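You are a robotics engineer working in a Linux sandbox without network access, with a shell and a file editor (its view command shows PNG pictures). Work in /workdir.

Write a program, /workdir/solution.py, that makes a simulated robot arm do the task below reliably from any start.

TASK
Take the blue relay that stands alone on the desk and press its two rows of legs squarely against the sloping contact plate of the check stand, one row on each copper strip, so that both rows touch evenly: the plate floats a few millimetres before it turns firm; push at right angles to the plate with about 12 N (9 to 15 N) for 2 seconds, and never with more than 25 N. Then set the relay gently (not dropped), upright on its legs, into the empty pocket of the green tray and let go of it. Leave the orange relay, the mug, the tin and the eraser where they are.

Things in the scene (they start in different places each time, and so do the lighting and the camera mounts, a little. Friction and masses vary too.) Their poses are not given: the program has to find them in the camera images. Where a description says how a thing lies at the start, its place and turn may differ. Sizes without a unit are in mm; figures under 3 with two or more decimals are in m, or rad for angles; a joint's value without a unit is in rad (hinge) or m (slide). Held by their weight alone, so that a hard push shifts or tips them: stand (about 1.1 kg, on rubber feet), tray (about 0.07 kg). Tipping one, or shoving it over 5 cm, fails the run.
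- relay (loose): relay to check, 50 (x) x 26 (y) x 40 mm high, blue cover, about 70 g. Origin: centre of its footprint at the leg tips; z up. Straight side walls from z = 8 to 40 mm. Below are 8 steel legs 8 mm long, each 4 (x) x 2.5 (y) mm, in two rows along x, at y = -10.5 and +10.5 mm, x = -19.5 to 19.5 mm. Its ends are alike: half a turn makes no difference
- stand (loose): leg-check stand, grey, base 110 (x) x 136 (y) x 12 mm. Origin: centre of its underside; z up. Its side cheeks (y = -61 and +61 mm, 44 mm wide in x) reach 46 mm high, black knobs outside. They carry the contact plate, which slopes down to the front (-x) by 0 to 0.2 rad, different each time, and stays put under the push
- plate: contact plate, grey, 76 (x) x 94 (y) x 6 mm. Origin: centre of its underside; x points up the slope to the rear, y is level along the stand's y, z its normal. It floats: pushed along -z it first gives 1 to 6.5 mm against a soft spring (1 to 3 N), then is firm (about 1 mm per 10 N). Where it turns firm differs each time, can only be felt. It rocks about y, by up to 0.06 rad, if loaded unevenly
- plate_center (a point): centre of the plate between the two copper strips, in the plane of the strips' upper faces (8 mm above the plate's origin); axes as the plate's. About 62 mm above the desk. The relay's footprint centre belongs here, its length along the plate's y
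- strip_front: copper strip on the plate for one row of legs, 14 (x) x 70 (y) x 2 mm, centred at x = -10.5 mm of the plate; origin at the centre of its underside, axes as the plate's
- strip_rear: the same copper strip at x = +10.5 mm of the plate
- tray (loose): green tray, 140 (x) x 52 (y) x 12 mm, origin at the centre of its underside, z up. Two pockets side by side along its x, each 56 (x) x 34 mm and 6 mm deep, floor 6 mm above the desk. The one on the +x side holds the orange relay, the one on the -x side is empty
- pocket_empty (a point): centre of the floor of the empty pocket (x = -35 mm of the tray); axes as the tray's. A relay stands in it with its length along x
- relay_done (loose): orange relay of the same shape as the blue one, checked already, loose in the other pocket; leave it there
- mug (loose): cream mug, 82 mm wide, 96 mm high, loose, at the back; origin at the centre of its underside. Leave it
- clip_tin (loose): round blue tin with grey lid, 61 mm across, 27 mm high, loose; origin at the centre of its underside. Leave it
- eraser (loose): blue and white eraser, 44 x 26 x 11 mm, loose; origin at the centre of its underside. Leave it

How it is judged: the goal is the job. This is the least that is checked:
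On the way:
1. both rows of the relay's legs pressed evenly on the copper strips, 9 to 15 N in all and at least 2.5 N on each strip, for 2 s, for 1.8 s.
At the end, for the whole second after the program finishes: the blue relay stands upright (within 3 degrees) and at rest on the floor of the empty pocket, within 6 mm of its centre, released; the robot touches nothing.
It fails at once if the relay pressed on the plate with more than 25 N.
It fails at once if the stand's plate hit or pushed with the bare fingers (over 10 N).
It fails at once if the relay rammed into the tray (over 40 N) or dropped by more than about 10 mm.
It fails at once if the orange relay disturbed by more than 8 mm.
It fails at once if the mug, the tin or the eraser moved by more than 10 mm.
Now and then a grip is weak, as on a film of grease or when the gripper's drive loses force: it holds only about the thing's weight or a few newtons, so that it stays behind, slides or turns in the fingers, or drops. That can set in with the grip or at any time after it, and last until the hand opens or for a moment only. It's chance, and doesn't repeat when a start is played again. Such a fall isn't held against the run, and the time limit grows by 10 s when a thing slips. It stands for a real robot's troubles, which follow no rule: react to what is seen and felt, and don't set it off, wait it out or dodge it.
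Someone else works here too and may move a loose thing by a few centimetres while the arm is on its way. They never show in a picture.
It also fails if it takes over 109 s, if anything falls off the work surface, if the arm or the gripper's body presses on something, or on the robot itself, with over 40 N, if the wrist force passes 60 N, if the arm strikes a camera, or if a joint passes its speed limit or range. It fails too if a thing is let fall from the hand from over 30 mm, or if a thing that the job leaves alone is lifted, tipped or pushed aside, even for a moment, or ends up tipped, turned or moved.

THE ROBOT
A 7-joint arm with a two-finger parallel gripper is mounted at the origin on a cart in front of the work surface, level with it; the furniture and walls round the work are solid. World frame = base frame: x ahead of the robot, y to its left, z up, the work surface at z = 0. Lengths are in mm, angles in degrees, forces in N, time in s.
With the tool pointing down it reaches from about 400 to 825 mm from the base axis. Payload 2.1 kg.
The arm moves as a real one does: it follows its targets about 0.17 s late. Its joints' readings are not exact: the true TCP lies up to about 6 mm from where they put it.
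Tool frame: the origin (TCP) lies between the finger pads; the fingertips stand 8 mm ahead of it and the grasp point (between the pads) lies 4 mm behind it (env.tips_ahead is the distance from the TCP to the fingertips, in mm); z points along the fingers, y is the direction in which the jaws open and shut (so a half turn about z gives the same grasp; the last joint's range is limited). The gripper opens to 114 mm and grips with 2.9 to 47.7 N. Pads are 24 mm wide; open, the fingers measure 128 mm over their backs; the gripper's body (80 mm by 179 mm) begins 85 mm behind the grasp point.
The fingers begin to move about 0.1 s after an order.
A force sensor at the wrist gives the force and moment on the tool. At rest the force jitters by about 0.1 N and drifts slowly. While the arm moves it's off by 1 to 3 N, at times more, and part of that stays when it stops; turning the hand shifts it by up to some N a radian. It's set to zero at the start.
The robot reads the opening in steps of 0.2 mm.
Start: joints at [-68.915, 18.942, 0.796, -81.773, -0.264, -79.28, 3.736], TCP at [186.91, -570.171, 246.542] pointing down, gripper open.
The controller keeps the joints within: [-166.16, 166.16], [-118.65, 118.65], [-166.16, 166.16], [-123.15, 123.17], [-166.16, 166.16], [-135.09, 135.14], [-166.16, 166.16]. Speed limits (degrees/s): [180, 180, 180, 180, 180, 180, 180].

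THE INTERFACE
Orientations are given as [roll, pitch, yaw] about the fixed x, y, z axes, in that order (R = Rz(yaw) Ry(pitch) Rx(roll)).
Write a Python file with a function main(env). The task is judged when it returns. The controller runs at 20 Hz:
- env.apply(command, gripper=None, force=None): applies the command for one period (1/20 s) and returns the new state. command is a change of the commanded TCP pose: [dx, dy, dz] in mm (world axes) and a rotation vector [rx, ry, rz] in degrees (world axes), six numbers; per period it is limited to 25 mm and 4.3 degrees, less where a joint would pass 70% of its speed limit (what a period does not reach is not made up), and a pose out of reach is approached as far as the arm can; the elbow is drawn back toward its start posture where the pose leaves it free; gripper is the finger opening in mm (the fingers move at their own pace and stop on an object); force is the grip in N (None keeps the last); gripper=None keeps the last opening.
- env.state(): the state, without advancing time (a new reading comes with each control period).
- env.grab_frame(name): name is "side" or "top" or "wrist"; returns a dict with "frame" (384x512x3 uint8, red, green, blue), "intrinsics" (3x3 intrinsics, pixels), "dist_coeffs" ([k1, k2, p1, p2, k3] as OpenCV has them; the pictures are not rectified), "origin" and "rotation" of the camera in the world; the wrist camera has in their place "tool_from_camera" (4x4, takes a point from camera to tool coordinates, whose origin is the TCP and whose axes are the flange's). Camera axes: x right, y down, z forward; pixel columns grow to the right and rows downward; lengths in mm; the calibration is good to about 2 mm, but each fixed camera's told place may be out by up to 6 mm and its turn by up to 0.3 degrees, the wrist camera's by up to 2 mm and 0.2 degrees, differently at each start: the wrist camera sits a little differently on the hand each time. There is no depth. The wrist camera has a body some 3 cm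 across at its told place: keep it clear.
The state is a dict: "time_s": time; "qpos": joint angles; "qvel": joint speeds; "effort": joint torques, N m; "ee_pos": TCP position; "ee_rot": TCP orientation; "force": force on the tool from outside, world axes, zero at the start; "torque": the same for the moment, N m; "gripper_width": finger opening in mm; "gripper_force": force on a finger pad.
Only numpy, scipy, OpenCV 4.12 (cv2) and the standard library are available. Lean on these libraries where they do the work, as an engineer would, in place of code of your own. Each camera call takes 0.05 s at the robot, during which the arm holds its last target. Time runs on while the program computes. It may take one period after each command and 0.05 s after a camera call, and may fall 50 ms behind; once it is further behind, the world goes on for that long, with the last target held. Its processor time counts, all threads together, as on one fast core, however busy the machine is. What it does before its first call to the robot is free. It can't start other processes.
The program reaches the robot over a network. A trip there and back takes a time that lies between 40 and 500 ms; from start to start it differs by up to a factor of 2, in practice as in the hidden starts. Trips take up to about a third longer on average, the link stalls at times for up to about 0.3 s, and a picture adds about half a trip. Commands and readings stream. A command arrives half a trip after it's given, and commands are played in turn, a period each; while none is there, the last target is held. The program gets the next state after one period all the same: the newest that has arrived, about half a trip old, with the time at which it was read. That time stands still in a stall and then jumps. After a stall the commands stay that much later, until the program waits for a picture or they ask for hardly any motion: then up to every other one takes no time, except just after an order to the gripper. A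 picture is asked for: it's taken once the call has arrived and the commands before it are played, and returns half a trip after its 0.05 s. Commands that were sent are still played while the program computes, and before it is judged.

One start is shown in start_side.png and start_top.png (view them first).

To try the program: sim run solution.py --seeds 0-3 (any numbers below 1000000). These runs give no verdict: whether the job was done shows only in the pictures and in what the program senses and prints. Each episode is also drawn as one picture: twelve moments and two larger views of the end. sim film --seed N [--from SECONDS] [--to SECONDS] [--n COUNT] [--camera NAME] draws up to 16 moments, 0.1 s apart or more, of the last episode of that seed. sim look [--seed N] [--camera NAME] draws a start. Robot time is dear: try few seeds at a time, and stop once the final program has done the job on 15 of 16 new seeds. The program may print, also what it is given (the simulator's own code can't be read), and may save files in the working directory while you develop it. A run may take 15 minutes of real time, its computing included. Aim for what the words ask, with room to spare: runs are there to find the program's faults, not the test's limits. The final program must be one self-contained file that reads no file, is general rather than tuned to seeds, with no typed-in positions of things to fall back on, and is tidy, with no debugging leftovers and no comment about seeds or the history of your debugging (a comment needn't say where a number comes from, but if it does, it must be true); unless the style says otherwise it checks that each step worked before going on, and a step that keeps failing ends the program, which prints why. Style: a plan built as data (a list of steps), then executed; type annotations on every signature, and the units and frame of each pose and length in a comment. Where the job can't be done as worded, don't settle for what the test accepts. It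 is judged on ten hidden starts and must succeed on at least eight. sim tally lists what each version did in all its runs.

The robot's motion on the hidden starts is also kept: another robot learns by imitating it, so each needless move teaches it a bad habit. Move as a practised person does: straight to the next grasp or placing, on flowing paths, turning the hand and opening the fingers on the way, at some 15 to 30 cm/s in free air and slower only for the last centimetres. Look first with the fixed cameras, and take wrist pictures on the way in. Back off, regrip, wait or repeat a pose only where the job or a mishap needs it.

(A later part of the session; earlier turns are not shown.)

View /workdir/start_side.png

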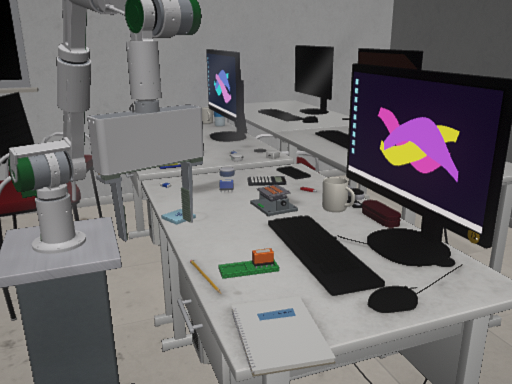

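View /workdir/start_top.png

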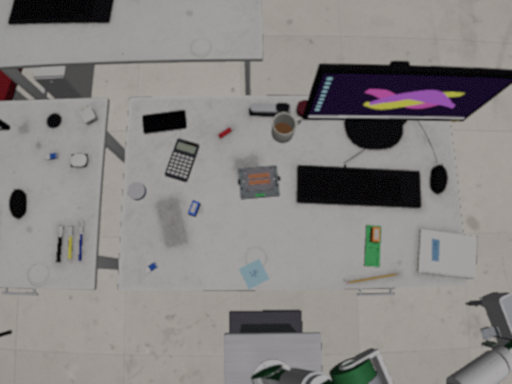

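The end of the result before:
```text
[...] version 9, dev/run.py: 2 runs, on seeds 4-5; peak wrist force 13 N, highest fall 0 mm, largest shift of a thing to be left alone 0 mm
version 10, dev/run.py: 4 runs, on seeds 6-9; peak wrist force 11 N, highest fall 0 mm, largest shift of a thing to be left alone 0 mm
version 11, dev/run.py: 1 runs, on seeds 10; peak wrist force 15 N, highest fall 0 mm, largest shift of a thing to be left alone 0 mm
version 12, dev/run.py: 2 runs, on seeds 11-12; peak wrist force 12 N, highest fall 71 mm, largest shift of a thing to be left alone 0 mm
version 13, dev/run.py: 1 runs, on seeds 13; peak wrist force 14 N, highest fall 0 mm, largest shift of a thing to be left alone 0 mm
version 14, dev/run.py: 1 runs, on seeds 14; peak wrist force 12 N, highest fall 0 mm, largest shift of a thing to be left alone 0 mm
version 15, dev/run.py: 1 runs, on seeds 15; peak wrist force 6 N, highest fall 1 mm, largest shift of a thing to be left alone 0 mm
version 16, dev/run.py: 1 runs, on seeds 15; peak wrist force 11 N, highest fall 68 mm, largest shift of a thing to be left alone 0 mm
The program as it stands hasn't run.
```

```bash
cd /workdir; cp solution.py dev/solution_dev.py; sed -i '/# DEV$/d' solution.py; sed -i "s/ centre.\", error.round(1))/ centre.\")/" solution.py; awk 'length>100{print FILENAME": "FNR}' solution.py; cat -n solution.py | sed -n '1,540p'
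```

```bash
cd /workdir; cat -n solution.py | sed -n '540,$p'
```

```text
solution.py: 201
solution.py: 555
solution.py: 562
solution.py: 564
solution.py: 565
solution.py: 660
solution.py: 733
solution.py: 868
solution.py: 1039
solution.py: 1065
     1	"""Check the blue relay on the stand's contact plate, then put it in the tray.
     2	
     3	Units: mm, degrees, N, s. A pose is a 4x4 matrix that takes points from a thing's own frame to
     4	the world (= robot base) frame, unless its comment names another frame. The things' own frames
     5	are those of the task description.
     6	"""
     7	from __future__ import annotations
     8	
     9	from collections import Counter
    10	from dataclasses import dataclass, field
    11	from itertools import product
    12	from typing import Any, Callable, NamedTuple, Sequence
    13	
    14	import cv2
    15	import numpy as np
    16	from scipy.ndimage import map_coordinates
    17	from scipy.optimize import least_squares
    18	from scipy.spatial.transform import Rotation
    19	
    20	Array = np.ndarray
    21	
    22	# The things: mm, each in its own frame.
    23	RELAY_SIZE = (50.0, 26.0, 40.0)
    24	BODY_BOTTOM = 8.0               # z at which the legs end and the black base begins
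    25	COVER_BOTTOM = 14.0             # z at which the blue cover meets the black base
    26	COVER_SIZE = (48.4, 24.4)       # the cover as it shows in pictures
    27	BODY_CENTRE = np.array([0.0, 0.0, 26.0])
    28	LABEL_SIZE = (34.2, 14.1)       # white label in the middle of the relay's top
    29	PLATE_SIZE = (76.0, 94.0)       # the plate's frame here has its origin at plate_center
    30	STRIP_SIZE = (14.0, 70.0)
    31	STRIP_X = 10.5
    32	SCREW_XY = (33.0, 41.0)         # dark screw heads in the plate's corners
    33	SCREW_Z = -1.7
    34	SCREW_RADIUS = 3.0
    35	PLATE_HEIGHT = 62.0             # plate_center above the desk
    36	PLATE_FLOAT = 6.5               # most that the plate gives before it is firm
    37	MAX_SLOPE = 11.5                # degrees
    38	TRAY_SIZE = (140.0, 52.0, 12.0)
    39	POCKET = (-35.0, 0.0, 6.0)      # centre of the empty pocket's floor
    40	
    41	# The robot.
    42	HOME = (186.91, -570.171, 246.542)      # mm, world: the controller's target at the start
    43	PERIOD = 0.05                   # s
    44	TRAVEL_SPEED = 280.0            # mm/s
    45	NEAR_SPEED = 140.0              # mm/s
    46	TURN_SPEED = 75.0               # degrees/s
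    47	WRIST_RANGE = 148.0             # degrees by which the hand's yaw may differ from the arm's bearing
    48	HAND_LENGTH = 330.0             # mm from the TCP back to the wrist
    49	SWING_RADIUS = 470.0            # mm from the base axis, kept on long moves
    50	REACH = (430.0, 800.0)          # mm from the base axis
    51	ARM_FLEX = 0.18                 # mm by which the TCP gives outward per N of downward push
    52	GRIP_FORCE = 40.0               # N
    53	GRIP_HEIGHT = 24.0              # mm, TCP above the relay's leg tips
    54	JAW_CLEARANCE = 26.0            # mm, opening beyond the width to be gripped
    55	LOOK_OPENING = 84.0             # mm, leaves the camera a wide view between the fingers
    56	BUMP_FORCE = 8.0                # N
    57	
    58	# The job.
    59	PRESS_FORCE = 12.0              # N
    60	PRESS_BAND = 2.0                # N either way
    61	PRESS_TIME = 2.2                # s
    62	MAX_TRIES = 4
    63	
    64	UP = np.array([0.0, 0.0, 1.0])
    65	
    66	
    67	class Trouble(Exception):
    68	    """A step did not work."""
    69	
    70	
    71	class WeakGrip(Trouble):
    72	    """The relay stands on something, and the fingers do not hold it firmly."""
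    73	
    74	
    75	class Askew(Trouble):
    76	    """The relay has turned or slid in the fingers too far to work with."""
    77	
    78	
    79	# ---------------------------------------------------------------- geometry
    80	
    81	def pose(xyz: Sequence[float] = (0, 0, 0), rpy: Sequence[float] = (0, 0, 0)) -> Array:
    82	    """Pose from a position (mm) and roll, pitch, yaw (degrees)."""
    83	    matrix = np.eye(4)
    84	    matrix[:3, :3] = Rotation.from_euler("xyz", rpy, degrees=True).as_matrix()
    85	    matrix[:3, 3] = xyz
    86	    return matrix
    87	
    88	
    89	def transform(matrix: Array, points: Array) -> Array:
    90	    """Points (..., 3; mm) taken from a pose's own frame to its parent frame."""
    91	    return points @ matrix[:3, :3].T + matrix[:3, 3]
    92	
    93	
    94	def shifted(matrix: Array, offset: Array) -> Array:
    95	    """The pose moved by an offset (mm, parent frame)."""
    96	    return pose(offset) @ matrix
    97	
    98	
    99	def yaw_of(matrix: Array) -> float:
   100	    """Heading of the pose's x axis, degrees."""
   101	    return bearing_of(matrix[:3, 0])
   102	
   103	
   104	def wrap(angle: float, period: float = 360.0) -> float:
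   105	    """The equivalent angle nearest to zero, degrees."""
   106	    return (angle + period / 2) % period - period / 2
   107	
   108	
   109	def turn_between(start: Array, goal: Array) -> Array:
   110	    """Rotation vector (degrees, parent axes) from one pose to another."""
   111	    return Rotation.from_matrix(goal[:3, :3] @ start[:3, :3].T).as_rotvec(degrees=True)
   112	
   113	
   114	def gap(first: Array, second: Array) -> float:
   115	    """Distance between two poses' origins, mm."""
   116	    return float(np.linalg.norm(first[:3, 3] - second[:3, 3]))
   117	
   118	
   119	def radius_of(point: Array) -> float:
   120	    """Distance of a world point from the base axis, mm."""
   121	    return float(np.hypot(point[0], point[1]))
   122	
   123	
   124	def bearing_of(vector: Array) -> float:
   125	    """Heading of a vector in the xy plane, degrees."""
   126	    return float(np.degrees(np.arctan2(vector[1], vector[0])))
   127	
   128	
   129	def box_corners(low: Sequence[float], high: Sequence[float]) -> Array:
   130	    """The eight corners (mm) of an axis-aligned box."""
   131	    return np.array(list(product(*zip(low, high))), float)
   132	
   133	
   134	HALF_TURN = pose(rpy=(0, 0, 180))
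   135	DOWNWARD = pose(rpy=(180, 0, 0))
   136	GRASP = pose((0, 0, GRIP_HEIGHT), (180, 0, 0))      # the tool in the relay's frame
   137	ON_PLATE = pose(rpy=(0, 0, 90))                     # the relay in the plate's frame
   138	
   139	
   140	# ---------------------------------------------------------------- pictures
   141	
   142	MIN_SATURATION = 0.075          # from which a pixel counts as coloured
   143	CELL = 2.0                      # mm, grid of the overhead maps
   144	WORKSPACE = (np.array([280.0, -560.0]), np.array([820.0, 560.0]))      # xy corners, mm, world
   145	
   146	
   147	class View:
   148	    """A picture, its colour channels and the pose of the camera that took it."""
   149	
   150	    def __init__(self, shot: dict[str, Any], tool: Array) -> None:
   151	        """tool: pose of the TCP when the picture was taken."""
   152	        self.tool = tool
   153	        if "tool_from_camera" in shot:
   154	            self.camera = tool @ np.asarray(shot["tool_from_camera"])
   155	        else:
   156	            self.camera = pose(shot["origin"], shot["rotation"])
   157	        self.from_world = np.linalg.inv(self.camera)
   158	        self.intrinsics = np.asarray(shot["intrinsics"], float)
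   159	        self.distortion = np.asarray(shot["dist_coeffs"], float)
   160	        # Colours are relative to the desk's, which fills most of any picture.
   161	        frame = shot["frame"].astype(np.float32)
   162	        sample = frame[::6, ::6].reshape(-1, 3)
   163	        brightness = sample.sum(1)
   164	        low, high = np.percentile(brightness, (55, 85))
   165	        desk = np.median(sample[(brightness >= low) & (brightness <= high)], axis=0)
   166	        red, green, blue = cv2.split(frame / desk)
   167	        self.channels = {
   168	            "light": (red + green) / 2,
   169	            "dark": 1 - (red + green + blue) / 3,
   170	            "blue": np.maximum(blue - cv2.max(red, green), 0),
   171	            "green": np.maximum(green - cv2.max(red, blue), 0),
   172	            "orange": np.maximum(red - cv2.max(green, blue), 0),
   173	        }
   174	        self.value = cv2.max(cv2.max(red, green), blue)
   175	        self.clear = np.ones(frame.shape[:2], np.uint8)     # 0 where the hand hides the scene
   176	
   177	    def project(self, points: Array) -> Array:
   178	        """Pixels (..., 2) of world points (..., 3; mm); the lenses distort radially."""
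   179	        local = transform(self.from_world, points)
   180	        plane = local[..., :2] / local[..., 2:]
   181	        r2 = (plane ** 2).sum(-1, keepdims=True)
   182	        k1, k2, _, _, k3 = self.distortion
   183	        plane = plane * (1 + r2 * (k1 + r2 * (k2 + r2 * k3)))
   184	        return plane * np.diag(self.intrinsics)[:2] + self.intrinsics[:2, 2]
   185	
   186	    def point_at(self, pixel: Array, z: float) -> Array:
   187	        """The world point (mm) at the height z that is seen at a pixel."""
   188	        plane = cv2.undistortPoints(np.float64([[pixel]]), self.intrinsics, self.distortion)
   189	        ray = self.camera[:3, :3] @ (*plane.ravel(), 1)
   190	        return self.camera[:3, 3] + ray * (z - self.camera[2, 3]) / ray[2]
   191	
   192	    def hide(self, corners: Array) -> None:
   193	        """Mark what lies behind a convex body (corners: mm, world) as hidden."""
   194	        hull = cv2.convexHull(np.rint(self.project(corners)).astype(np.int32))
   195	        cv2.fillConvexPoly(self.clear, hull, 0)
   196	
   197	    def hide_fingers(self, opening: float) -> None:
   198	        """Mark the fingers (opening in mm) and the gripper's body as hidden."""
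   199	        for side in (-1, 1):        # corners in mm, tool frame
   200	            inner = side * (opening / 2 - 1)
   201	            self.hide(transform(self.tool, box_corners((-15, inner, -85), (15, inner + side * 12, 10))))
   202	        body_edge = self.project(transform(self.tool, np.array([10.0, 0.0, -87.0])))
   203	        self.clear[int(body_edge[1]):] = 0
   204	
   205	    def mask(self, colour: str) -> Array:
   206	        """1 where the picture shows the colour, whatever the shade, else 0."""
   207	        if colour == "black":               # a highlight makes it a dark grey
   208	            return (self.value < 0.55).astype(np.uint8) & (1 - self.mask("blue"))
   209	        return (self.channels[colour] > MIN_SATURATION * (self.value + 0.6)).astype(np.uint8)
   210	
   211	    def overhead(self, image: Array, low: Array, high: Array, z: float) -> Array:
   212	        """The image laid on the level plane z between two xy corners (mm, world).
   213	
   214	        Columns run along x and rows along y, CELL mm apart.
   215	        """
   216	        x, y = np.meshgrid(np.arange(low[0], high[0], CELL), np.arange(low[1], high[1], CELL))
   217	        pixels = self.project(np.stack([x, y, np.full_like(x, z)], -1)).astype(np.float32)
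   218	        return cv2.remap(image.astype(np.float32), pixels, None, cv2.INTER_LINEAR)
   219	
   220	
   221	class Blob(NamedTuple):
   222	    """The smallest rectangle round a patch of colour: mm and degrees, world frame."""
   223	    centre: Array
   224	    length: float
   225	    width: float
   226	    yaw: float
   227	
   228	
   229	def find_blobs(view: View, colour: str, z: float) -> list[Blob]:
   230	    """The patches of a colour in the workspace, taken to lie at the height z (mm)."""
   231	    patches = (view.overhead(view.mask(colour), *WORKSPACE, z) > 0.5).astype(np.uint8)
   232	    patches = cv2.morphologyEx(patches, cv2.MORPH_CLOSE, np.ones((5, 5), np.uint8))
   233	    contours, _ = cv2.findContours(patches, cv2.RETR_EXTERNAL, cv2.CHAIN_APPROX_SIMPLE)
   234	    blobs = []
   235	    for contour in contours:
   236	        centre, (length, width), yaw = cv2.minAreaRect(contour)
   237	        if length < width:
   238	            length, width, yaw = width, length, yaw + 90
   239	        if width >= 3:
   240	            blobs.append(Blob(WORKSPACE[0] + CELL * np.array(centre),
   241	                              CELL * (length + 1), CELL * (width + 1), yaw))
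   242	    return blobs
   243	
   244	
   245	def relay_sized_blobs(view: View) -> list[Blob]:
   246	    """The patches that could be the relay: its blue cover or, upside down, its black base."""
   247	    blue = [blob for blob in find_blobs(view, "blue", 25.0) if blob.width > 18 and blob.length < 95]
   248	    return blue + [blob for blob in find_blobs(view, "black", 32.0)
   249	                   if 20 < blob.width < 42 and 42 < blob.length < 66]
   250	
   251	
   252	def best_sized(blobs: list[Blob], size: Sequence[float], name: str) -> Blob:
   253	    """The blob that is closest to a length and width (mm)."""
   254	    misfit = [abs(blob.length - size[0]) + abs(blob.width - size[1]) for blob in blobs]
   255	    if not blobs or min(misfit) > 0.25 * (size[0] + size[1]):
   256	        raise Trouble(f"the {name} is not to be seen")
   257	    return blobs[int(np.argmin(misfit))]
   258	
   259	
   260	def facing(yaw: float, direction: Array) -> float:
   261	    """yaw or its opposite (degrees), whichever points more along an xy direction."""
   262	    heading = bearing_of(direction)
   263	    return float(heading + wrap(yaw - heading, 180))
   264	
   265	
   266	def survey_relay(view: View) -> Array:
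   267	    """Rough pose of the upright relay, from the top camera: a blue rim round a pale label."""
   268	    rim = np.array(list(product((-20, -10, 0, 10, 20), (-10, 10), [37])))   # mm, relay frame
   269	    label = np.array([(x, 0, RELAY_SIZE[2]) for x in (-8, 0, 8)])
   270	
   271	    def contrast(relay: Array) -> float:
   272	        """How much bluer the rim is than the label, for a pose of the relay."""
   273	        rim_blue, label_blue = (
   274	            map_coordinates(view.channels["blue"], view.project(transform(relay, points)).T[::-1],
   275	                            order=1).mean() for points in (rim, label))
   276	        return float(rim_blue - label_blue)
   277	
   278	    poses = [pose((*blob.centre, 0), (0, 0, blob.yaw)) for blob in find_blobs(view, "blue", 37.0)]
   279	    relay = max(poses, key=contrast, default=None)
   280	    if relay is None or contrast(relay) < 0.06:
   281	        raise Trouble("the blue relay is not to be seen")
   282	    return relay
   283	
   284	
   285	def survey_plate(view: View) -> Array:
   286	    """Rough pose of plate_center, from the top camera; the green lamp marks the front."""
   287	    joined = find_blobs(view, "orange", PLATE_HEIGHT)
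   288	    strips = [blob for blob in joined if 60 < blob.length < 84 and blob.width < 45]
   289	    lamps = [blob for blob in find_blobs(view, "green", 12.0) if blob.length < 50]
   290	    for lamp in lamps:
   291	        near = [blob for blob in strips if np.linalg.norm(blob.centre - lamp.centre) < 75]
   292	        if sum(blob.width for blob in near) > 24:
   293	            centre = np.mean([blob.centre for blob in near], axis=0)
   294	            yaw = np.mean([facing(blob.yaw + 90, centre - lamp.centre) for blob in near])
   295	            return pose((*centre, PLATE_HEIGHT), (0, -MAX_SLOPE / 2, yaw))
   296	    raise Trouble("the stand is not to be seen")
   297	
   298	
   299	def survey_tray(view: View) -> Array:
   300	    """Rough pose of the tray, from the top camera; the orange relay marks its +x end."""
   301	    tray = best_sized(find_blobs(view, "green", TRAY_SIZE[2]), TRAY_SIZE[:2], "tray")
   302	    near = [blob for blob in find_blobs(view, "orange", RELAY_SIZE[2])
   303	            if np.linalg.norm(blob.centre - tray.centre) < 60]
   304	    orange = best_sized(near, (51, 28), "orange relay")
   305	    return pose((*tray.centre, 0), (0, 0, facing(tray.yaw, orange.centre - tray.centre)))
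   306	
   307	
   308	Patch = tuple[float, float, float, float]       # centre x, centre y, size x, size y: mm, own frame
   309	
   310	
   311	def match_pattern(view: View, guess: Array, z: float, colour: str, filled: list[Patch],
   312	                  blank: list[Patch], turn: float = 30.0) -> Array:
   313	    """Pose near the guess that best fits a colour pattern on the thing's plane z (mm, own frame).
   314	
   315	    The search covers 70 mm and `turn` degrees either way; hidden parts count for nothing.
   316	    """
   317	    search = 70.0
   318	    centre = transform(guess, z * UP)
   319	    radius = int(max(np.hypot(abs(x) + w / 2, abs(y) + h / 2) for x, y, w, h in filled) / CELL) + 3
   320	    half = search + radius * CELL
   321	    evidence = (2.0 * view.mask(colour) - 1) * view.clear
   322	    scene = view.overhead(evidence, centre[:2] - half, centre[:2] + half + CELL / 2, centre[2])
   323	    gx, gy = np.meshgrid(*[np.arange(-radius, radius + 1) * CELL] * 2)
   324	    best = (-np.inf, (0, 0), 0.0)
   325	    for yaw in yaw_of(guess) + np.arange(-turn, turn + 1, 5.0):
   326	        cos, sin = np.cos(np.radians(yaw)), np.sin(np.radians(yaw))
   327	        u, v = cos * gx + sin * gy, cos * gy - sin * gx
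   328	        template = np.zeros(gx.shape, np.float32)
   329	        for patches, margin, value in ((filled, 4, -1), (filled, 0, 1), (blank, 0, -1)):
   330	            for x, y, w, h in patches:
   331	                template[(abs(u - x) <= w / 2 + margin) & (abs(v - y) <= h / 2 + margin)] = value
   332	        _, score, _, place = cv2.minMaxLoc(cv2.matchTemplate(scene, template, cv2.TM_CCORR))
   333	        best = max(best, (score, place, yaw))
   334	    _, place, yaw = best
   335	    offset = np.array(place) * CELL - search
   336	    return pose(centre + (*offset, 0), (0, 0, yaw - yaw_of(guess))) @ shifted(guess, -centre)
   337	
   338	
   339	class Edges(NamedTuple):
   340	    """Points (mm) on a thing's edges, in its frame, across which a colour channel falls."""
   341	    points: Array
   342	    tangents: Array
   343	    outward: Array
   344	    channel: str
   345	    reach: float = np.inf       # pixels; limits the search where a similar edge lies close by
   346	
   347	
   348	def line_edge(start: Sequence[float], end: Sequence[float], outward: Sequence[float],
   349	              channel: str) -> Edges:
   350	    """A straight edge between two points (mm), without its very ends."""
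   351	    run = np.subtract(end, start, dtype=float)
   352	    length = np.linalg.norm(run)
   353	    along = np.linspace(1.5, length - 1.5, int(np.clip(length / 1.5, 10, 24)))[:, None]
   354	    ones = np.ones_like(along)
   355	    return Edges(start + along * run / length, ones * run / length, ones * outward, channel)
   356	
   357	
   358	def rectangle_edges(x: float, z: float, size: Sequence[float], channel: str) -> list[Edges]:
   359	    """The outline of a level rectangle (size in mm) centred at (x, 0, z)."""
   360	    a, b = size[0] / 2, size[1] / 2
   361	    return [edge for s in (-1, 1) for edge in (
   362	        line_edge((x + s * a, -b, z), (x + s * a, b, z), (s, 0, 0), channel),
   363	        line_edge((x - a, s * b, z), (x + a, s * b, z), (0, s, 0), channel))]
   364	
   365	
   366	def circle_edge(centre: Sequence[float], radius: float, channel: str) -> Edges:
   367	    """The outline of a level disc (mm)."""
   368	    angles = np.linspace(0, 2 * np.pi, 20, endpoint=False)
   369	    outward = np.column_stack([np.cos(angles), np.sin(angles), 0 * angles])
   370	    return Edges(centre + radius * outward, np.cross(UP, outward), outward, channel, 4.0)
   371	
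   372	
   373	def silhouette_edges(low: Sequence[float], high: Sequence[float], eye: Array,
   374	                     channel: str) -> list[Edges]:
   375	    """The outline of a box between two corners as seen from `eye` (mm, the box's frame)."""
   376	    bounds, axes, edges = np.array([low, high], float), np.eye(3), []
   377	    for along, i, j in product(range(3), (0, 1), (0, 1)):
   378	        a, b = (along + 1) % 3, (along + 2) % 3
   379	        normal_a, normal_b = (2 * i - 1) * axes[a], (2 * j - 1) * axes[b]
   380	        corner = bounds[i, a] * axes[a] + bounds[j, b] * axes[b]
   381	        if (normal_a @ (eye - corner) > 0) != (normal_b @ (eye - corner) > 0):
   382	            start, end = (corner + limit * axes[along] for limit in bounds[:, along])
   383	            edges.append(line_edge(start, end, normal_a + normal_b, channel))
   384	    return edges
   385	
   386	
   387	def find_edges(view: View, where: Array, edges: Edges, reach: float) -> tuple[Array, Array, Array]:
   388	    """Look for the edges of a thing at the pose `where`, up to `reach` pixels off.
   389	
   390	    Returns the model points (mm) that were found, their pixels and the edges' normals there.
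   391	    """
   392	    reach = min(reach, edges.reach)
   393	    pixels, ahead, outside = (view.project(transform(where, edges.points + 0.3 * step))
   394	                              for step in (0, edges.tangents, edges.outward))
   395	    normals = (ahead - pixels)[:, ::-1] * (1, -1)
   396	    normals *= np.sign(((outside - pixels) * normals).sum(1, keepdims=True) + 1e-12)
   397	    normals /= np.linalg.norm(normals, axis=1, keepdims=True)
   398	    offsets = np.arange(-reach - 1, reach + 1.01, 0.25)
   399	    rows_columns = (pixels[:, None] + offsets[:, None] * normals[:, None]).T[::-1]
   400	    profile = map_coordinates(view.channels[edges.channel], rows_columns, order=1).T
   401	    clear = map_coordinates(view.clear, rows_columns, order=0).T
   402	    usable = clear[:, :-8] & clear[:, 8:]
   403	    usable[:, [0, -1]] = 0
   404	    fall, offsets = (profile[:, :-8] - profile[:, 8:]) * usable, offsets[4:-4]
   405	    peak, height = fall.argmax(1), fall.max(1, keepdims=True)
   406	    weights = np.clip(fall - 0.4 * height, 0, None) * (abs(offsets - offsets[peak, None]) < 1.6)
   407	    shift = weights @ offsets / (weights.sum(1) + 1e-9)
   408	    rows = np.arange(len(peak))
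   409	    inside = usable[rows, peak - 1] & usable[rows, np.minimum(peak + 1, len(offsets) - 1)]
   410	    found = (height[:, 0] > 0.04) & (inside > 0)
   411	    return edges.points[found], (pixels + shift[:, None] * normals)[found], normals[found]
   412	
   413	
   414	def fit_edges(view: View, model: list[Edges], place: Callable[[Array], Array],
   415	              spread: Sequence[float], need: float, name: str) -> Array:
   416	    """The pose, place(parameters), at which a thing's edges fit the picture best.
   417	
   418	    spread: how far each parameter (mm or degrees) is expected to lie from zero.
   419	    need: the share of the model that has to be found.
   420	    """
   421	    parameters = np.zeros(len(spread))
   422	    for reach in (10.0, 6.0, 3.0, 2.0, 1.5):
   423	        where = place(parameters)
   424	        found = [find_edges(view, where, edges, reach) for edges in model]
   425	        points, pixels, normals = (np.concatenate(part) for part in zip(*found))
   426	
   427	        def residuals(values: Array) -> Array:
   428	            across = ((view.project(transform(place(values), points)) - pixels) * normals).sum(1)
   429	            return np.concatenate([across, 0.3 * values / spread])
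   430	
   431	        result = least_squares(residuals, parameters, loss="soft_l1" if reach > 2 else "cauchy",
   432	                               f_scale=0.3, max_nfev=8, ftol=1e-4)
   433	        parameters = result.x
   434	    share = np.sum(abs(result.fun[:len(points)]) < 0.7) / sum(len(e.points) for e in model)
   435	    if share < need:
   436	        raise Trouble(f"the {name} is not recognised in the wrist picture")
   437	    return place(parameters)
   438	
   439	
   440	LABEL_MODEL = [edge._replace(reach=6.0)
   441	               for edge in rectangle_edges(0, RELAY_SIZE[2], LABEL_SIZE, "light")]
   442	PLATE_MODEL = (
   443	    [edge for side in (-1, 1) for edge in rectangle_edges(side * STRIP_X, 0, STRIP_SIZE, "orange")]
   444	    + [circle_edge((a * SCREW_XY[0], b * SCREW_XY[1], SCREW_Z), SCREW_RADIUS, "dark")
   445	       for a, b in product((-1, 1), repeat=2)])
   446	
   447	
   448	def match_relay(view: View, guess: Array, turn: float) -> Array:
   449	    """Rough pose of the relay, by the blue rim of its top, up to `turn` degrees from the guess."""
   450	    return match_pattern(view, guess, RELAY_SIZE[2], "blue", [(0, 0, *RELAY_SIZE[:2])],
   451	                         [(0, 0, *LABEL_SIZE)], turn)
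   452	
   453	
   454	def locate_relay(view: View, guess: Array) -> Array:
   455	    """Pose of the relay that stands near the guess and leans as the guess does."""
   456	    rough = match_relay(view, guess, 45.0)
   457	    return fit_edges(view, LABEL_MODEL, lambda v: rough @ pose(v[:3], (0, 0, v[3])),
   458	                     (5, 5, 3, 8), 0.7, "relay")
   459	
   460	
   461	def locate_held_relay(view: View, guess: Array) -> Array:
   462	    """Pose of the relay between the fingers; both it and the guess are in the tool frame."""
   463	    top = pose(RELAY_SIZE[2] * UP)
   464	    label = match_relay(view, view.tool @ guess, 0.0) @ top
   465	
   466	    def place(values: Array) -> Array:
   467	        """values: the label's shift (mm) and its turn about the jaws' axis (degrees)."""
   468	        return label @ pose(values[:3], (0, values[3], 0)) @ np.linalg.inv(top)
   469	
   470	    # The cover's lower edge, on the end that faces the camera, shows how the relay leans.
   471	    x, y = COVER_SIZE[0] / 2, COVER_SIZE[1] / 2
   472	    rim = line_edge((x, -y, COVER_BOTTOM), (x, y, COVER_BOTTOM), (0, 0, -1), "blue")
   473	    model = [*LABEL_MODEL, rim._replace(reach=3.0)]
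   474	    return np.linalg.inv(view.tool) @ fit_edges(view, model, place, (5, 3, 8, 8), 0.7, "held relay")
   475	
   476	
   477	def match_plate(view: View, guess: Array) -> Array:
   478	    """Rough pose of plate_center, by the copper strips."""
   479	    strips = [(side * STRIP_X, 0, *STRIP_SIZE) for side in (-1, 1)]
   480	    return match_pattern(view, guess, 0.0, "orange", strips, [])
   481	
   482	
   483	def locate_plate(view: View, rough: Array) -> Array:
   484	    """Pose of plate_center, with the plate's slope, from a picture that shows all of it."""
   485	    slope = np.degrees(np.arcsin(rough[2, 0]))
   486	    return fit_edges(view, PLATE_MODEL,
   487	                     lambda v: pose(rough[:3, 3] + v[:3], (0, -slope - v[4], yaw_of(rough) + v[3])),
   488	                     (5, 5, 4, 8, 6), 0.78, "plate")
   489	
   490	
   491	def refine_plate(view: View, plate: Array) -> Array:
   492	    """The plate's pose, shifted to suit the parts that show round the relay held above it."""
   493	    return fit_edges(view, PLATE_MODEL, lambda v: plate @ pose((*v, 0)), (4, 4), 0.27, "plate")
   494	
   495	
   496	def match_tray(view: View, guess: Array) -> Array:
   497	    """Rough pose of the tray, by its green top round the orange relay."""
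   498	    return match_pattern(view, guess, TRAY_SIZE[2], "green", [(0, 0, *TRAY_SIZE[:2])],
   499	                         [(-POCKET[0], 0, *RELAY_SIZE[:2])])
   500	
   501	
   502	def locate_tray(view: View, rough: Array) -> Array:
   503	    """Pose of the tray, on a desk as high as the rough pose has it."""
   504	    length, width, height = TRAY_SIZE
   505	    eye = transform(np.linalg.inv(rough), view.camera[:3, 3])           # mm, tray frame
   506	    model = silhouette_edges((-length / 2, -width / 2, 0), (length / 2, width / 2, height),
   507	                             eye, "green")
   508	    return fit_edges(view, model, lambda v: rough @ pose((*v[:2], 0), (0, 0, v[2])),
   509	                     (5, 5, 8), 0.25, "tray")
   510	
   511	
   512	def relay_corners(bottom: float = 0.0, top: float = RELAY_SIZE[2],
   513	                  size: Sequence[float] = RELAY_SIZE) -> Array:
   514	    """Corners of the part of the relay between two heights: mm, relay frame."""
   515	    return box_corners((-size[0] / 2, -size[1] / 2, bottom), (size[0] / 2, size[1] / 2, top))
   516	
   517	
   518	def resting(turn: Array, support: Array) -> Array:
   519	    """Pose of the relay that rests, centred, on a support's origin, turned by `turn` against it."""
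   520	    turned = shifted(turn, -transform(turn, BODY_CENTRE))
   521	    return support @ shifted(turned, -transform(turned, relay_corners())[:, 2].min() * UP)
   522	
   523	
   524	def sketch_relay(view: View, relay: Array, corner: Array, size: int) -> Array:
   525	    """Where the relay at a pose would show blue and black, in a square of pixels from `corner`.
   526	
   527	    Black counts half, as other things on the desk are black too.
   528	    """
   529	    eye_z = transform(np.linalg.inv(relay), view.camera[:3, 3])[2]      # mm, relay frame
   530	    parts = [(relay_corners(BODY_BOTTOM + 1, COVER_BOTTOM, COVER_SIZE), (0, 0.5)),
   531	             (relay_corners(COVER_BOTTOM, RELAY_SIZE[2] - 1, COVER_SIZE), (1, 0))]
   532	    if eye_z < COVER_BOTTOM:
   533	        parts.reverse()
   534	    if eye_z > RELAY_SIZE[2]:
   535	        parts.append((np.concatenate([edge.points for edge in LABEL_MODEL]), (0, 0)))
   536	    sketch = np.zeros((size, size, 2), np.float32)
   537	    for points, colours in parts:
   538	        pixels = np.rint(view.project(transform(relay, points)) - corner).astype(np.int32)
   539	        cv2.fillConvexPoly(sketch, cv2.convexHull(pixels), colours)
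   540	    return sketch
```

```text
   540	    return sketch
   541	
   542	
   543	def recognise_fallen(view: View, support: Array) -> Array | None:
   544	    """Pose of the relay, whichever way up, if it rests near the origin of the support's pose."""
   545	    size, slack = 110, 20                   # pixels
   546	    colours = np.dstack([view.mask("blue"), view.mask("black")]).astype(np.float32)
   547	    evidence = (2 * colours - 1) * view.clear[..., None]
   548	
   549	    def score(where: Array, rpy: Sequence[float]) -> tuple[float, float, Array, Sequence[float]]:
   550	        """Agreement in pixels and as a share, the support moved to suit, and the turn tried."""
   551	        relay = resting(pose(rpy=rpy), where)
   552	        centre = transform(relay, BODY_CENTRE)
   553	        pixel = view.project(centre)
   554	        corner = np.rint(pixel).astype(int) - size // 2
   555	        window = cv2.warpAffine(evidence, np.float32([[1, 0, slack - corner[0]], [0, 1, slack - corner[1]]]),
   556	                                (size + 2 * slack,) * 2)
   557	        sketch = sketch_relay(view, relay, corner, size)
   558	        _, agreed, _, place = cv2.minMaxLoc(cv2.matchTemplate(window, sketch, cv2.TM_CCORR))
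   559	        moved = view.point_at(pixel + place - slack, centre[2]) - centre
   560	        return agreed, agreed / sketch.sum(), shifted(where, moved), rpy
   561	
   562	    turns = [(roll, pitch, yaw) for roll, pitch, span in ((0, 0, 180), (180, 0, 180), (90, 0, 360), (0, 90, 360))
   563	             for yaw in range(0, span, 15)]
   564	    _, _, support, (roll, pitch, yaw) = max((score(support, rpy) for rpy in turns), key=lambda s: s[0])
   565	    _, share, support, rpy = max((score(support, (roll, pitch, yaw + extra)) for extra in range(-10, 11, 2)),
   566	                                 key=lambda s: s[0])
   567	    return resting(pose(rpy=rpy), support) if share > 0.4 else None
   568	
   569	
   570	# ---------------------------------------------------------------- the arm
   571	
   572	def hand_angles(tool: Array) -> Array:
   573	    """Roll, pitch and yaw (degrees) from pointing down; the yaw as the wrist has to turn to it."""
   574	    roll, pitch, yaw = Rotation.from_matrix((tool @ DOWNWARD)[:3, :3]).as_euler("xyz", degrees=True)
   575	    bearing = bearing_of(tool[:3, 3])
   576	    return np.array([roll, pitch, bearing + wrap(yaw - bearing)])
   577	
   578	
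   579	def wrist_allows(tool: Array) -> bool:
   580	    """Whether the last joint's range allows a TCP pose."""
   581	    return abs(wrap(yaw_of(tool) - bearing_of(tool[:3, 3]))) < WRIST_RANGE
   582	
   583	
   584	def effort(tools: Sequence[Array]) -> float:
   585	    """Roughly the time (s) to visit TCP poses in turn; huge if the wrist can't take one."""
   586	    total = 0.0
   587	    for start, goal in zip(tools, tools[1:]):
   588	        going = gap(start, goal) / TRAVEL_SPEED
   589	        turning = abs(hand_angles(goal)[2] - hand_angles(start)[2]) / TURN_SPEED
   590	        total += max(going, turning) + 0.2 * turning + (0 if wrist_allows(goal) else 100)
   591	    return total
   592	
   593	
   594	def in_reach(tool: Array) -> Array:
   595	    """The TCP pose, moved radially into the arm's reach if it is outside."""
   596	    radius = radius_of(tool[:3, 3])
   597	    return shifted(tool, tool[:3, 3] * (1, 1, 0) * (np.clip(radius, *REACH) / radius - 1))
   598	
   599	
   600	class Arm:
   601	    """Smooth, watched motions of the TCP."""
   602	
   603	    def __init__(self, env: Any) -> None:
   604	        self.env = env
   605	        self.state = env.state()
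   606	        self.fresh = True                   # False while the link stalls
   607	        self.target = pose(HOME, (180, 0, yaw_of(self.tool)))   # the commanded pose of the TCP
   608	        self.holding = 0.0                  # width of what the fingers hold (mm), 0 for nothing
   609	
   610	    @property
   611	    def tool(self) -> Array:
   612	        """The measured pose of the TCP."""
   613	        return pose(self.state["ee_pos"], self.state["ee_rot"])
   614	
   615	    @property
   616	    def force(self) -> Array:
   617	        """Force on the tool: N, world axes."""
   618	        return np.asarray(self.state["force"])
   619	
   620	    @property
   621	    def time(self) -> float:
   622	        """When the newest reading was taken, s."""
   623	        return self.state["time_s"]
   624	
   625	    def step(self, goal: Array, opening: float | None = None) -> None:
   626	        """Command a TCP pose, and perhaps a finger opening (mm), for one period."""
   627	        change = np.concatenate([goal[:3, 3] - self.target[:3, 3], turn_between(self.target, goal)])
   628	        before = self.time
   629	        self.state = self.env.apply(change, gripper=opening, force=GRIP_FORCE)
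   630	        self.target, self.fresh = goal, self.time > before
   631	        if self.holding and self.state["gripper_width"] < self.holding - 6:
   632	            self.holding = 0.0
   633	            raise Trouble("the relay has left the fingers")
   634	
   635	    def rest(self, periods: int) -> Array:
   636	        """Hold the target; returns the mean force meanwhile (N, world)."""
   637	        forces = []
   638	        for _ in range(periods):
   639	            self.step(self.target)
   640	            forces.append(self.force)
   641	        return np.mean(forces, axis=0)
   642	
   643	    def move(self, goal: Array, via: Sequence[Array] = (), speed: float = TRAVEL_SPEED,
   644	             opening: float | None = None, guarded: bool = False) -> None:
   645	        """Go to a TCP pose along the Bezier curve with the control points `via` (mm, world).
   646	
   647	        speed in mm/s, opening in mm. A guarded move backs off if it meets something.
   648	        """
   649	        start, angles = self.target, hand_angles(self.target)
   650	        turn = hand_angles(goal) - angles
   651	        curve = np.array([start[:3, 3], *via, goal[:3, 3]])[:, None].repeat(100, 1)
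   652	        blend = np.linspace(0, 1, 100)[:, None]
   653	        while len(curve) > 1:
   654	            curve = (1 - blend) * curve[:-1] + blend * curve[1:]
   655	        path = curve[0]
   656	        distance = np.concatenate([[0], np.cumsum(np.linalg.norm(np.diff(path, axis=0), axis=1))])
   657	        cruise = max(distance[-1] / speed, 1.3 * np.linalg.norm(turn) / TURN_SPEED, 0.15)  # s
   658	        ramp = min(cruise, 0.55)                                                           # s
   659	        times = np.arange(PERIOD / 2, cruise + ramp, PERIOD)
   660	        pace = np.sin(np.pi / 2 * np.minimum(np.minimum(times, cruise + ramp - times) / ramp, 1)) ** 2
   661	        free_force = self.force
   662	        for share in np.cumsum(pace) / pace.sum():
   663	            turned = share - 0.3 * np.sin(2 * np.pi * share) / (2 * np.pi)
   664	            position = [np.interp(share * distance[-1], distance, axis) for axis in path.T]
   665	            self.step(pose(position, angles + turned * turn) @ DOWNWARD, opening)
   666	            if guarded and (self.force - free_force)[2] > BUMP_FORCE:
   667	                self.move(start, speed=NEAR_SPEED)
   668	                raise Trouble("the hand met something on its way down")
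   669	
   670	    def travel(self, goal: Array, height: float, opening: float | None = None) -> None:
   671	        """Arch over to a TCP pose, toward the TCP height `height` (mm) and round the base."""
   672	        start, end = self.target[:3, 3], goal[:3, 3]
   673	        least = min(SWING_RADIUS, radius_of(start), radius_of(end))
   674	        via = [start - self.target[:3, 2] * (height - start[2])] if start[2] < height - 15 else []
   675	        for share in (1 / 3, 2 / 3):
   676	            point = start + share * (end - start)
   677	            point[:2] *= max(1.0, least / radius_of(point))
   678	            point[2] = max(point[2], height)
   679	            via.append(point)
   680	        self.move(goal, via, opening=opening)
   681	
   682	    def descend(self, goal: Array, speed: float = NEAR_SPEED, opening: float | None = None) -> None:
   683	        """Go to a TCP pose along its fingers' line, making good any sideways offset first."""
   684	        end, along = goal[:3, 3], goal[:3, 2]
   685	        above = end - along * ((end - self.target[:3, 3]) @ along)
   686	        self.move(goal, [above, (above + end) / 2], speed, opening, guarded=True)
   687	
   688	    def depth(self, tool: Array, normal: Array) -> float:
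   689	        """How far (mm) the TCP is beyond a pose, against a surface's normal."""
   690	        return float((tool[:3, 3] - self.tool[:3, 3]) @ normal)
   691	
   692	    def feel(self, touch: Array, normal: Array, zero: Array, force: float, lead: float,
   693	             limit: float) -> bool:
   694	        """Advance against a surface's normal until `force` (N above the reading `zero`) is felt.
   695	
   696	        touch: TCP pose at which contact is expected. The target is never more than `lead` mm
   697	        ahead of the TCP, which bounds the force however late the readings are. Returns False
   698	        if the force is not felt by `limit` mm beyond `touch`.
   699	        """
   700	        depth = (touch[:3, 3] - self.target[:3, 3]) @ normal
   701	        for _ in range(round(10 / PERIOD)):
   702	            if (self.force - zero) @ normal > force:
   703	                return True
   704	            if self.depth(touch, normal) > limit:
   705	                break
   706	            depth = np.clip(self.depth(touch, normal) + lead, depth, depth + 3.5 * lead * PERIOD)
   707	            self.step(shifted(touch, -depth * normal))
   708	        return False
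   709	
   710	    def yield_to(self, normal: Array) -> None:
   711	        """Take the target back along a surface's normal to where the TCP is, ending a push."""
   712	        self.step(shifted(self.target, -min(self.depth(self.target, normal), 0.0) * normal))
   713	
   714	    def set_down(self, touch: Array, early: float, late: float) -> float:
   715	        """From rest, lower what is held until it stands, about at the TCP pose `touch`.
   716	
   717	        The hand feels its way from `early` mm above that pose to at most `late` mm below it.
   718	        Returns how far below it (mm) the hand ended.
   719	        """
   720	        zero = self.rest(2)
   721	        self.descend(shifted(touch, early * UP), speed=30)
   722	        self.feel(touch, UP, zero, 2.0, 1.5, late)
   723	        depth = self.depth(touch, UP)
   724	        self.yield_to(UP)
   725	        return depth
   726	
   727	    def look(self) -> View:
   728	        """Let the arm catch up with its target and take a wrist picture."""
   729	        self.rest(5)
   730	        shot = self.env.grab_frame("wrist")
   731	        self.state = self.env.state()
   732	        # Commands are relative: if the controller has cut some short, reckon afresh from here.
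   733	        if gap(self.tool, self.target) > 8 or np.linalg.norm(turn_between(self.tool, self.target)) > 2:
   734	            self.target = self.tool
   735	        return View(shot, self.tool)
   736	
   737	    def close(self, width: float) -> None:
   738	        """Grip something of the given width (mm)."""
   739	        self.step(self.target, width - 12)
   740	        for _ in range(30):
   741	            self.step(self.target)
   742	            if self.state["gripper_force"] > 0.7 * GRIP_FORCE:
   743	                break
   744	        if abs(self.state["gripper_width"] - width) > 3:
   745	            self.open(width + JAW_CLEARANCE)
   746	            raise Trouble("the fingers did not close on the relay")
   747	        self.holding = width
   748	
   749	    def open(self, opening: float) -> None:
   750	        """Let go, to an opening in mm."""
   751	        self.holding = 0.0
   752	        width = self.state["gripper_width"]
   753	        self.step(self.target, opening)
   754	        for _ in range(30):
   755	            if self.state["gripper_width"] > min(width + 2, opening - 1):
   756	                return
   757	            self.step(self.target)
   758	        raise Trouble("the fingers do not open")
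   759	
   760	
   761	# ---------------------------------------------------------------- the job
   762	
   763	@dataclass
   764	class Job:
   765	    """The arm and what is known of the scene: poses in the world frame unless said otherwise."""
   766	    arm: Arm
   767	    overview: View | None = None                        # the top camera's picture of the start
   768	    relay: Array = field(default_factory=pose)          # where it last stood
   769	    plate: Array = field(default_factory=pose)          # plate_center
   770	    tray: Array = field(default_factory=pose)
   771	    held: Array = field(default_factory=pose)           # the relay, tool frame
   772	    on_plate: Array = field(default_factory=pose)       # the relay's goal, plate frame
   773	    in_tray: Array = field(default_factory=pose)        # the relay's goal, tray frame
   774	    desk: float = 0.0                                   # mm, the desk's z as the arm reads it
   775	    lookalikes: list[Blob] = field(default_factory=list)    # patches that are not the relay
   776	    checked: bool = False                               # the press has been done
   777	
   778	    def tool_for(self, relay: Array) -> Array:
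   779	        """The TCP pose that puts the held relay at a pose."""
   780	        return relay @ np.linalg.inv(self.held)
   781	
   782	    def look_empty_handed(self) -> View:
   783	        """Take a wrist picture and mask out the hand."""
   784	        view = self.arm.look()
   785	        view.hide_fingers(self.arm.state["gripper_width"])
   786	        return view
   787	
   788	    def look_past_relay(self) -> View:
   789	        """Take a wrist picture, measure how the relay sits in the hand and mask out both."""
   790	        view = self.arm.look()
   791	        try:
   792	            self.held = locate_held_relay(view, self.held)
   793	        except Trouble as trouble:
   794	            raise Askew(trouble) from trouble
   795	        if np.linalg.norm(turn_between(np.linalg.inv(GRASP), self.held)) > 25:
   796	            raise Askew("the relay has turned in the fingers")
   797	        view.hide_fingers(self.arm.state["gripper_width"])
   798	        view.hide(transform(view.tool @ self.held, 1.05 * relay_corners(2.0)))
   799	        return view
   800	
   801	
   802	def relay_viewpoint(relay: Array) -> Array:
   803	    """TCP pose above the relay, the fingertips well clear of its top."""
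   804	    return relay @ pose((0, 0, 55)) @ GRASP
   805	
   806	
   807	def plate_viewpoint(goal: Array) -> Array:
   808	    """TCP pose from which the camera sees the plate past the held relay, given its goal pose."""
   809	    return in_reach(pose(goal[:3, 3], (0, 0, yaw_of(goal))) @ pose((-60, 0, 36)) @ GRASP)
< truncated lines 271-309 >
...    job.held = np.linalg.inv(GRASP)
   849	    if job.arm.state["gripper_force"] < 0.5 * GRIP_FORCE:
   850	        raise WeakGrip("the fingers do not reach their force")
   851	
   852	
   853	def carry_to_stand(job: Job) -> None:
   854	    """Bring the relay to just short of the plate and measure the plate's place and slope."""
   855	    job.arm.travel(plate_viewpoint(job.plate @ job.on_plate), 125)
   856	    view = job.look_past_relay()
   857	    job.plate = match_plate(view, job.plate)        # kept for the next try if the fit fails
   858	    job.plate = locate_plate(view, job.plate)
   859	
   860	
   861	def line_up(job: Job) -> None:
   862	    """Hold the relay square to the plate just above the strips, and check it from there."""
   863	    for _ in range(3):
   864	        goal = job.tool_for(job.plate @ pose(6 * UP) @ job.on_plate)
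   865	        clearance = min(25.0, gap(job.arm.target, goal) / 3)
   866	        job.arm.move(goal, [goal[:3, 3] + clearance * job.plate[:3, 2]], NEAR_SPEED, guarded=True)
   867	        before, job.plate = job.plate, refine_plate(job.look_past_relay(), job.plate)
   868	        if abs((job.plate[:3, 3] - before[:3, 3]) @ before[:3, 0]) < 2.5:       # mm across the strips
   869	            return
   870	    raise Trouble("the legs do not come to stand over the strips")
   871	
   872	
   873	def press(job: Job) -> None:
   874	    """Push the relay along the plate's normal through the float, and hold the force."""
   875	    arm, normal = job.arm, job.plate[:3, 2]
   876	    job.relay = job.plate @ job.on_plate
   877	    touch = job.tool_for(job.relay)
   878	    zero = arm.rest(3)
   879	    arm.descend(shifted(touch, 2 * normal), speed=25)
   880	    if arm.feel(touch, normal, zero, 4.5, 2.4, PLATE_FLOAT + 3) and hold_force(arm, normal, zero):
   881	        job.checked = True
   882	        return
   883	    arm.yield_to(normal)
   884	    raise WeakGrip("the relay slides in the fingers under the push")
   885	
   886	
   887	def hold_force(arm: Arm, normal: Array, zero: Array) -> bool:
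   888	    """Keep PRESS_FORCE along the normal, and none across it, for PRESS_TIME.
   889	
   890	    zero: the force reading without contact (N, world). Returns False if the grip gives way.
   891	    """
   892	    firm, since, deadline = arm.tool, None, arm.time + 12
   893	    # The arm flexes outward under the load; drawing the target in keeps the push square.
   894	    inward = firm[:3, 3] * (-1, -1, 0) / radius_of(firm[:3, 3])
   895	    arm.move(shifted(arm.target, ARM_FLEX * PRESS_FORCE * (inward - 0.3 * normal)))
   896	    arm.rest(3)
   897	    while since is None or arm.time - since < PRESS_TIME:
   898	        force = arm.force - zero
   899	        push = force @ normal
   900	        if arm.depth(firm, normal) > 4:
   901	            return False
   902	        if arm.time > deadline:
   903	            raise Trouble("the force on the plate does not settle")
   904	        if abs(push - PRESS_FORCE) > PRESS_BAND:
   905	            since = None
   906	        elif since is None:
   907	            since = arm.time
   908	        across = np.clip(force - push * normal, -2.0, 2.0)
   909	        velocity = (0.45 * (push - PRESS_FORCE) * normal                    # mm/s
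   910	                    + 0.9 * (across - 0.3 * (across @ inward) * normal))
   911	        arm.step(shifted(arm.target, velocity * PERIOD * arm.fresh))
   912	    return True
   913	
   914	
   915	def carry_to_tray(job: Job) -> None:
   916	    """Bring the relay over the empty pocket and measure where the tray stands."""
   917	    job.tray[2, 3] = job.desk
   918	    viewpoint = tray_viewpoint(job.tray @ job.in_tray)
   919	    job.arm.travel(viewpoint, min(140.0, viewpoint[2, 3] + gap(job.arm.target, viewpoint) / 3))
   920	    view = job.look_past_relay()
   921	    job.tray = match_tray(view, job.tray)           # kept for the next try if the fit fails
   922	    job.tray = locate_tray(view, job.tray)
   923	
   924	
   925	def enter_pocket(job: Job) -> None:
   926	    """Lower the legs to just above the pocket's rim, and check the place from there."""
   927	    for _ in range(3):
   928	        goal = job.tray @ job.in_tray
   929	        job.arm.descend(job.tool_for(shifted(goal, 10 * UP)))
   930	        job.tray = locate_tray(job.look_past_relay(), job.tray)
   931	        if gap(job.tray @ job.in_tray, goal) < 4:
   932	            return
   933	    raise Trouble("the legs do not come to stand over the pocket")
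   934	
   935	
   936	def seat_relay(job: Job) -> None:
   937	    """Lower the relay until it stands on the pocket's floor."""
   938	    depth = job.arm.set_down(job.tool_for(job.tray @ job.in_tray), 2.0, 4.0)
   939	    if depth < -4:
   940	        raise Trouble("the relay stands on the pocket's rim")
   941	
   942	
   943	def let_go(job: Job) -> None:
   944	    """Open the fingers, rise, and see that the relay stands in the pocket."""
   945	    goal = job.tray @ job.in_tray
   946	    job.arm.open(RELAY_SIZE[1] + 20)
   947	    job.arm.move(shifted(job.arm.target, 55 * UP), speed=NEAR_SPEED)
   948	    view = job.look_empty_handed()
   949	    job.relay = locate_relay(view, goal)
   950	    error = (np.linalg.inv(locate_tray(view, job.tray) @ job.in_tray) @ job.relay)[:3, 3]
   951	    print(f"The relay stands {np.hypot(*error[:2]):.1f} mm from the pocket's centre.")
   952	    if np.hypot(*error[:2]) > 4.5 or error[2] > 4:
   953	        raise Trouble("the relay is not seated in the pocket")
   954	
   955	
   956	# ---------------------------------------------------------------- after a mishap
   957	
   958	def regrip(job: Job) -> None:
   959	    """Open the fingers round the standing relay and take it afresh."""
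   960	    job.arm.open(RELAY_SIZE[1] + JAW_CLEARANCE)
   961	    grasp(job)
   962	
   963	
   964	def free_spot(job: Job) -> Array:
   965	    """Pose of a bare place on the desk near the hand, with room to tilt the hand there."""
   966	    view = job.overview
   967	    bare = (view.value > 0.6) & (view.mask("blue") + view.mask("green") + view.mask("orange") == 0)
   968	    bare = (view.overhead(bare, *WORKSPACE, 0.0) > 0.5).astype(np.uint8)
   969	    clearance = CELL * cv2.distanceTransform(bare, cv2.DIST_L2, 3)
   970	    cells = WORKSPACE[0] + CELL * np.dstack(np.indices(bare.shape)[::-1])
   971	    base, stand, tray, hand = (np.linalg.norm(cells - thing[:2, 3], axis=2)
   972	                               for thing in (pose(), job.plate, job.tray, job.arm.target))
   973	    merit = (2 * np.minimum(clearance, 80) + np.minimum(stand, 240) + np.minimum(tray, 190)
   974	             - 0.1 * hand - 1000 * (abs(base - 540) > 50))
   975	    return pose((*cells.reshape(-1, 2)[merit.argmax()], job.desk))
   976	
   977	
   978	def lay_down(job: Job) -> None:
   979	    """Put the relay down on the desk, however it hangs in the fingers."""
   980	    arm = job.arm
   981	    spot = pose(free_spot(job)[:3, 3], (0, 0, yaw_of(arm.target))) @ GRASP
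   982	    arm.travel(shifted(spot, 32 * UP), 140)
   983	    arm.rest(8)
   984	    arm.set_down(spot, 25.0, 4.0)
   985	    arm.open(RELAY_SIZE[1] + JAW_CLEARANCE)
   986	
   987	
   988	def relay_candidates(job: Job, view: View) -> list[Array]:
   989	    """Poses of the surface under each patch that may be the relay, nearest the hand first."""
   990	    supports = []
   991	    for blob in relay_sized_blobs(view):
   992	        if any(np.linalg.norm(blob.centre - other.centre) < 35 for other in job.lookalikes):
   993	            continue
   994	        pixel = view.project(np.array([*blob.centre, 25.0]))
   995	        x, y, _ = transform(np.linalg.inv(job.plate), view.point_at(pixel, PLATE_HEIGHT + 25))
   996	        if abs(x) < PLATE_SIZE[0] / 2 and abs(y) < PLATE_SIZE[1] / 2:
   997	            supports.append(job.plate @ pose((x, y, 0)))
   998	        else:
   999	            supports.append(pose((*blob.centre, job.desk)))
  1000	    return sorted(supports, key=lambda support: gap(support, job.arm.target))
  1001	
  1002	
  1003	def look_for_relay(job: Job, near: Array) -> bool:
  1004	    """Look down on a place (mm, world) with the fingers wide; True if the relay is seen there."""
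  1005	    arm = job.arm
  1006	    above = pose((*near[:2], 140), (0, 0, yaw_of(arm.target))) @ pose((-30, 0, 0)) @ DOWNWARD
  1007	    arm.travel(in_reach(above), 140, opening=None if arm.target[2, 3] < 70 else LOOK_OPENING)
  1008	    view = job.look_empty_handed()
  1009	    for support in relay_candidates(job, view):
  1010	        relay = recognise_fallen(view, support)
  1011	        if relay is not None:
  1012	            job.relay = relay
  1013	            return True
  1014	    return False
  1015	
  1016	
  1017	def find_relay(job: Job) -> None:
  1018	    """Find how the relay lies: under the hand, or else wherever the top camera shows it."""
  1019	    if look_for_relay(job, job.arm.tool[:3, 3]):
  1020	        return
  1021	    overview = View(job.arm.env.grab_frame("top"), job.arm.tool)
  1022	    if not any(look_for_relay(job, place[:3, 3]) for place in relay_candidates(job, overview)[:2]):
  1023	        raise Trouble("the relay is not to be found")
  1024	
  1025	
  1026	def tilted_grasp(relay: Array, top: Array, rising: Array, tilt: float) -> Array:
  1027	    """TCP pose on the relay, leaning by `tilt` degrees from its `top` side to its `rising` side.
  1028	
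  1029	    top, rising: unit vectors, relay frame. The jaws shut at right angles to both.
  1030	    """
  1031	    back = np.cos(np.radians(tilt)) * top + np.sin(np.radians(tilt)) * rising
  1032	    jaws = np.cross(top, rising)
  1033	    tool = pose(BODY_CENTRE + 7 * back)
  1034	    tool[:3, :3] = np.column_stack([np.cross(jaws, -back), jaws, -back])
  1035	    return relay @ tool
  1036	
  1037	
  1038	def quarter_turn(job: Job) -> None:
  1039	    """Turn the fallen relay a quarter toward upright, or first bring it to where that is possible."""
  1040	    arm, relay = job.arm, job.relay
  1041	    upward = relay[2, :3]                               # relay frame
  1042	    top = np.where(abs(upward) > 0.7, np.sign(upward), 0.0)
  1043	    rising = np.array([1.0, 0.0, 0.0]) if top[2] else UP
  1044	    width = float(abs(np.cross(top, rising)) @ RELAY_SIZE)
  1045	    tilted = tilted_grasp(relay, top, rising, 45.0)
  1046	    has_room = (470 < radius_of(transform(tilted, -HAND_LENGTH * UP)) < 700
  1047	                and gap(relay, job.plate) > 190 and gap(relay, job.tray) > 140)
  1048	    pick = tilted if has_room else tilted_grasp(relay, top, rising, 0.0)
  1049	
  1050	    # It is put down with the jaws' axis toward the base, so that the hand can tilt both ways.
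  1051	    spot = free_spot(job)
  1052	    new_top, new_side = (rising, -top) if has_room else (top, rising)
  1053	    turn = pose()
  1054	    turn[:3, :3] = [np.cross(new_side, new_top), new_side, new_top]
  1055	    options = []
  1056	    for flip, side in product((pose(), HALF_TURN), (0, 180)):
  1057	        goal = resting(turn, spot @ pose(rpy=(0, 0, bearing_of(spot[:3, 3]) + side)))
  1058	        options.append([pick @ flip, goal @ np.linalg.inv(relay) @ pick @ flip])
  1059	    pick, place = min(options, key=lambda tools: effort([arm.target, *tools]))
  1060	
  1061	    arm.travel(pick @ pose(-55 * UP), 140, opening=width + JAW_CLEARANCE)
  1062	    arm.descend(pick)
  1063	    arm.close(width)
  1064	    height = 140.0 if gap(pick, place) > 60 or not has_room else 70.0
  1065	    arm.move(shifted(place, 8 * UP), [np.array([*tool[:2, 3], height]) for tool in (pick, pick, place, place)])
  1066	    arm.rest(8)
  1067	    arm.set_down(place, 3.0, 4.0)
  1068	    arm.open(width + JAW_CLEARANCE)
  1069	    if not look_for_relay(job, spot[:3, 3]):
  1070	        raise Trouble("the relay is not seen where it was put down")
  1071	
  1072	
  1073	def stand_up(job: Job) -> None:
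  1074	    """Get the relay onto its legs and choose the handier of its two grasps."""
  1075	    for _ in range(4):
  1076	        if job.relay[2, 2] < 0.9:
  1077	            quarter_turn(job)
  1078	    if job.relay[2, 2] < 0.9:
  1079	        raise Trouble("the relay does not stay on its legs")
  1080	    goal = job.tray @ job.in_tray if job.checked else job.plate @ job.on_plate
  1081	    job.relay = min((job.relay, job.relay @ HALF_TURN),
  1082	                    key=lambda relay: effort([job.arm.target, relay @ GRASP, goal @ GRASP]))
  1083	
  1084	
  1085	# ---------------------------------------------------------------- the plan
  1086	
  1087	class Step(NamedTuple):
  1088	    """One entry of a plan; `run` raises Trouble if the step did not work."""
  1089	    name: str
  1090	    run: Callable[[Job], None]
  1091	
  1092	
  1093	FETCH = [Step("sight the relay", sight_relay),
  1094	         Step("grasp the relay", grasp)]
  1095	CHECK = [Step("carry it to the stand", carry_to_stand),
  1096	         Step("line it up with the plate", line_up),
  1097	         Step("press it on the plate", press)]
  1098	STOW = [Step("carry it to the tray", carry_to_tray),
  1099	        Step("line it up with the pocket", enter_pocket),
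  1100	        Step("set it down", seat_relay),
  1101	        Step("let go", let_go)]
  1102	PLAN = [Step("survey the desk", survey), *FETCH, *CHECK, *STOW]
  1103	RETRIEVE = [Step("find the relay", find_relay),
  1104	            Step("stand the relay up", stand_up),
  1105	            *FETCH]
  1106	
  1107	
  1108	def replan(job: Job, trouble: Trouble) -> list[Step]:
  1109	    """The steps that finish the job after a trouble."""
  1110	    if job.overview is None:
  1111	        return PLAN
  1112	    ahead = STOW if job.checked else CHECK + STOW
  1113	    if isinstance(trouble, WeakGrip):
  1114	        at_plate = not job.checked and gap(job.relay, job.plate) < 1
  1115	        return [Step("grip it afresh", regrip), *(ahead[1:] if at_plate else ahead)]
  1116	    if isinstance(trouble, Askew):
  1117	        return [Step("lay it down", lay_down), *RETRIEVE, *ahead]
  1118	    return ahead if job.arm.holding else RETRIEVE + ahead
  1119	
  1120	
  1121	def main(env: Any) -> None:
  1122	    """Execute the plan, replanning after a trouble, until it is done or a step keeps failing."""
  1123	    job = Job(Arm(env))
  1124	    steps, failures = PLAN, Counter()
  1125	    while steps:
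  1126	        step, *steps = steps
  1127	        try:
  1128	            step.run(job)
  1129	        except Trouble as trouble:
  1130	            failures[step.name] += 1
  1131	            print(f"{job.arm.time:.1f} s, step '{step.name}': {trouble}.")
  1132	            if failures[step.name] >= MAX_TRIES:
  1133	                print(f"Giving up: that step has failed {MAX_TRIES} times.")
  1134	                return
  1135	            steps = replan(job, trouble)
  1136	    print(f"Done after {job.arm.time:.1f} s.")
```

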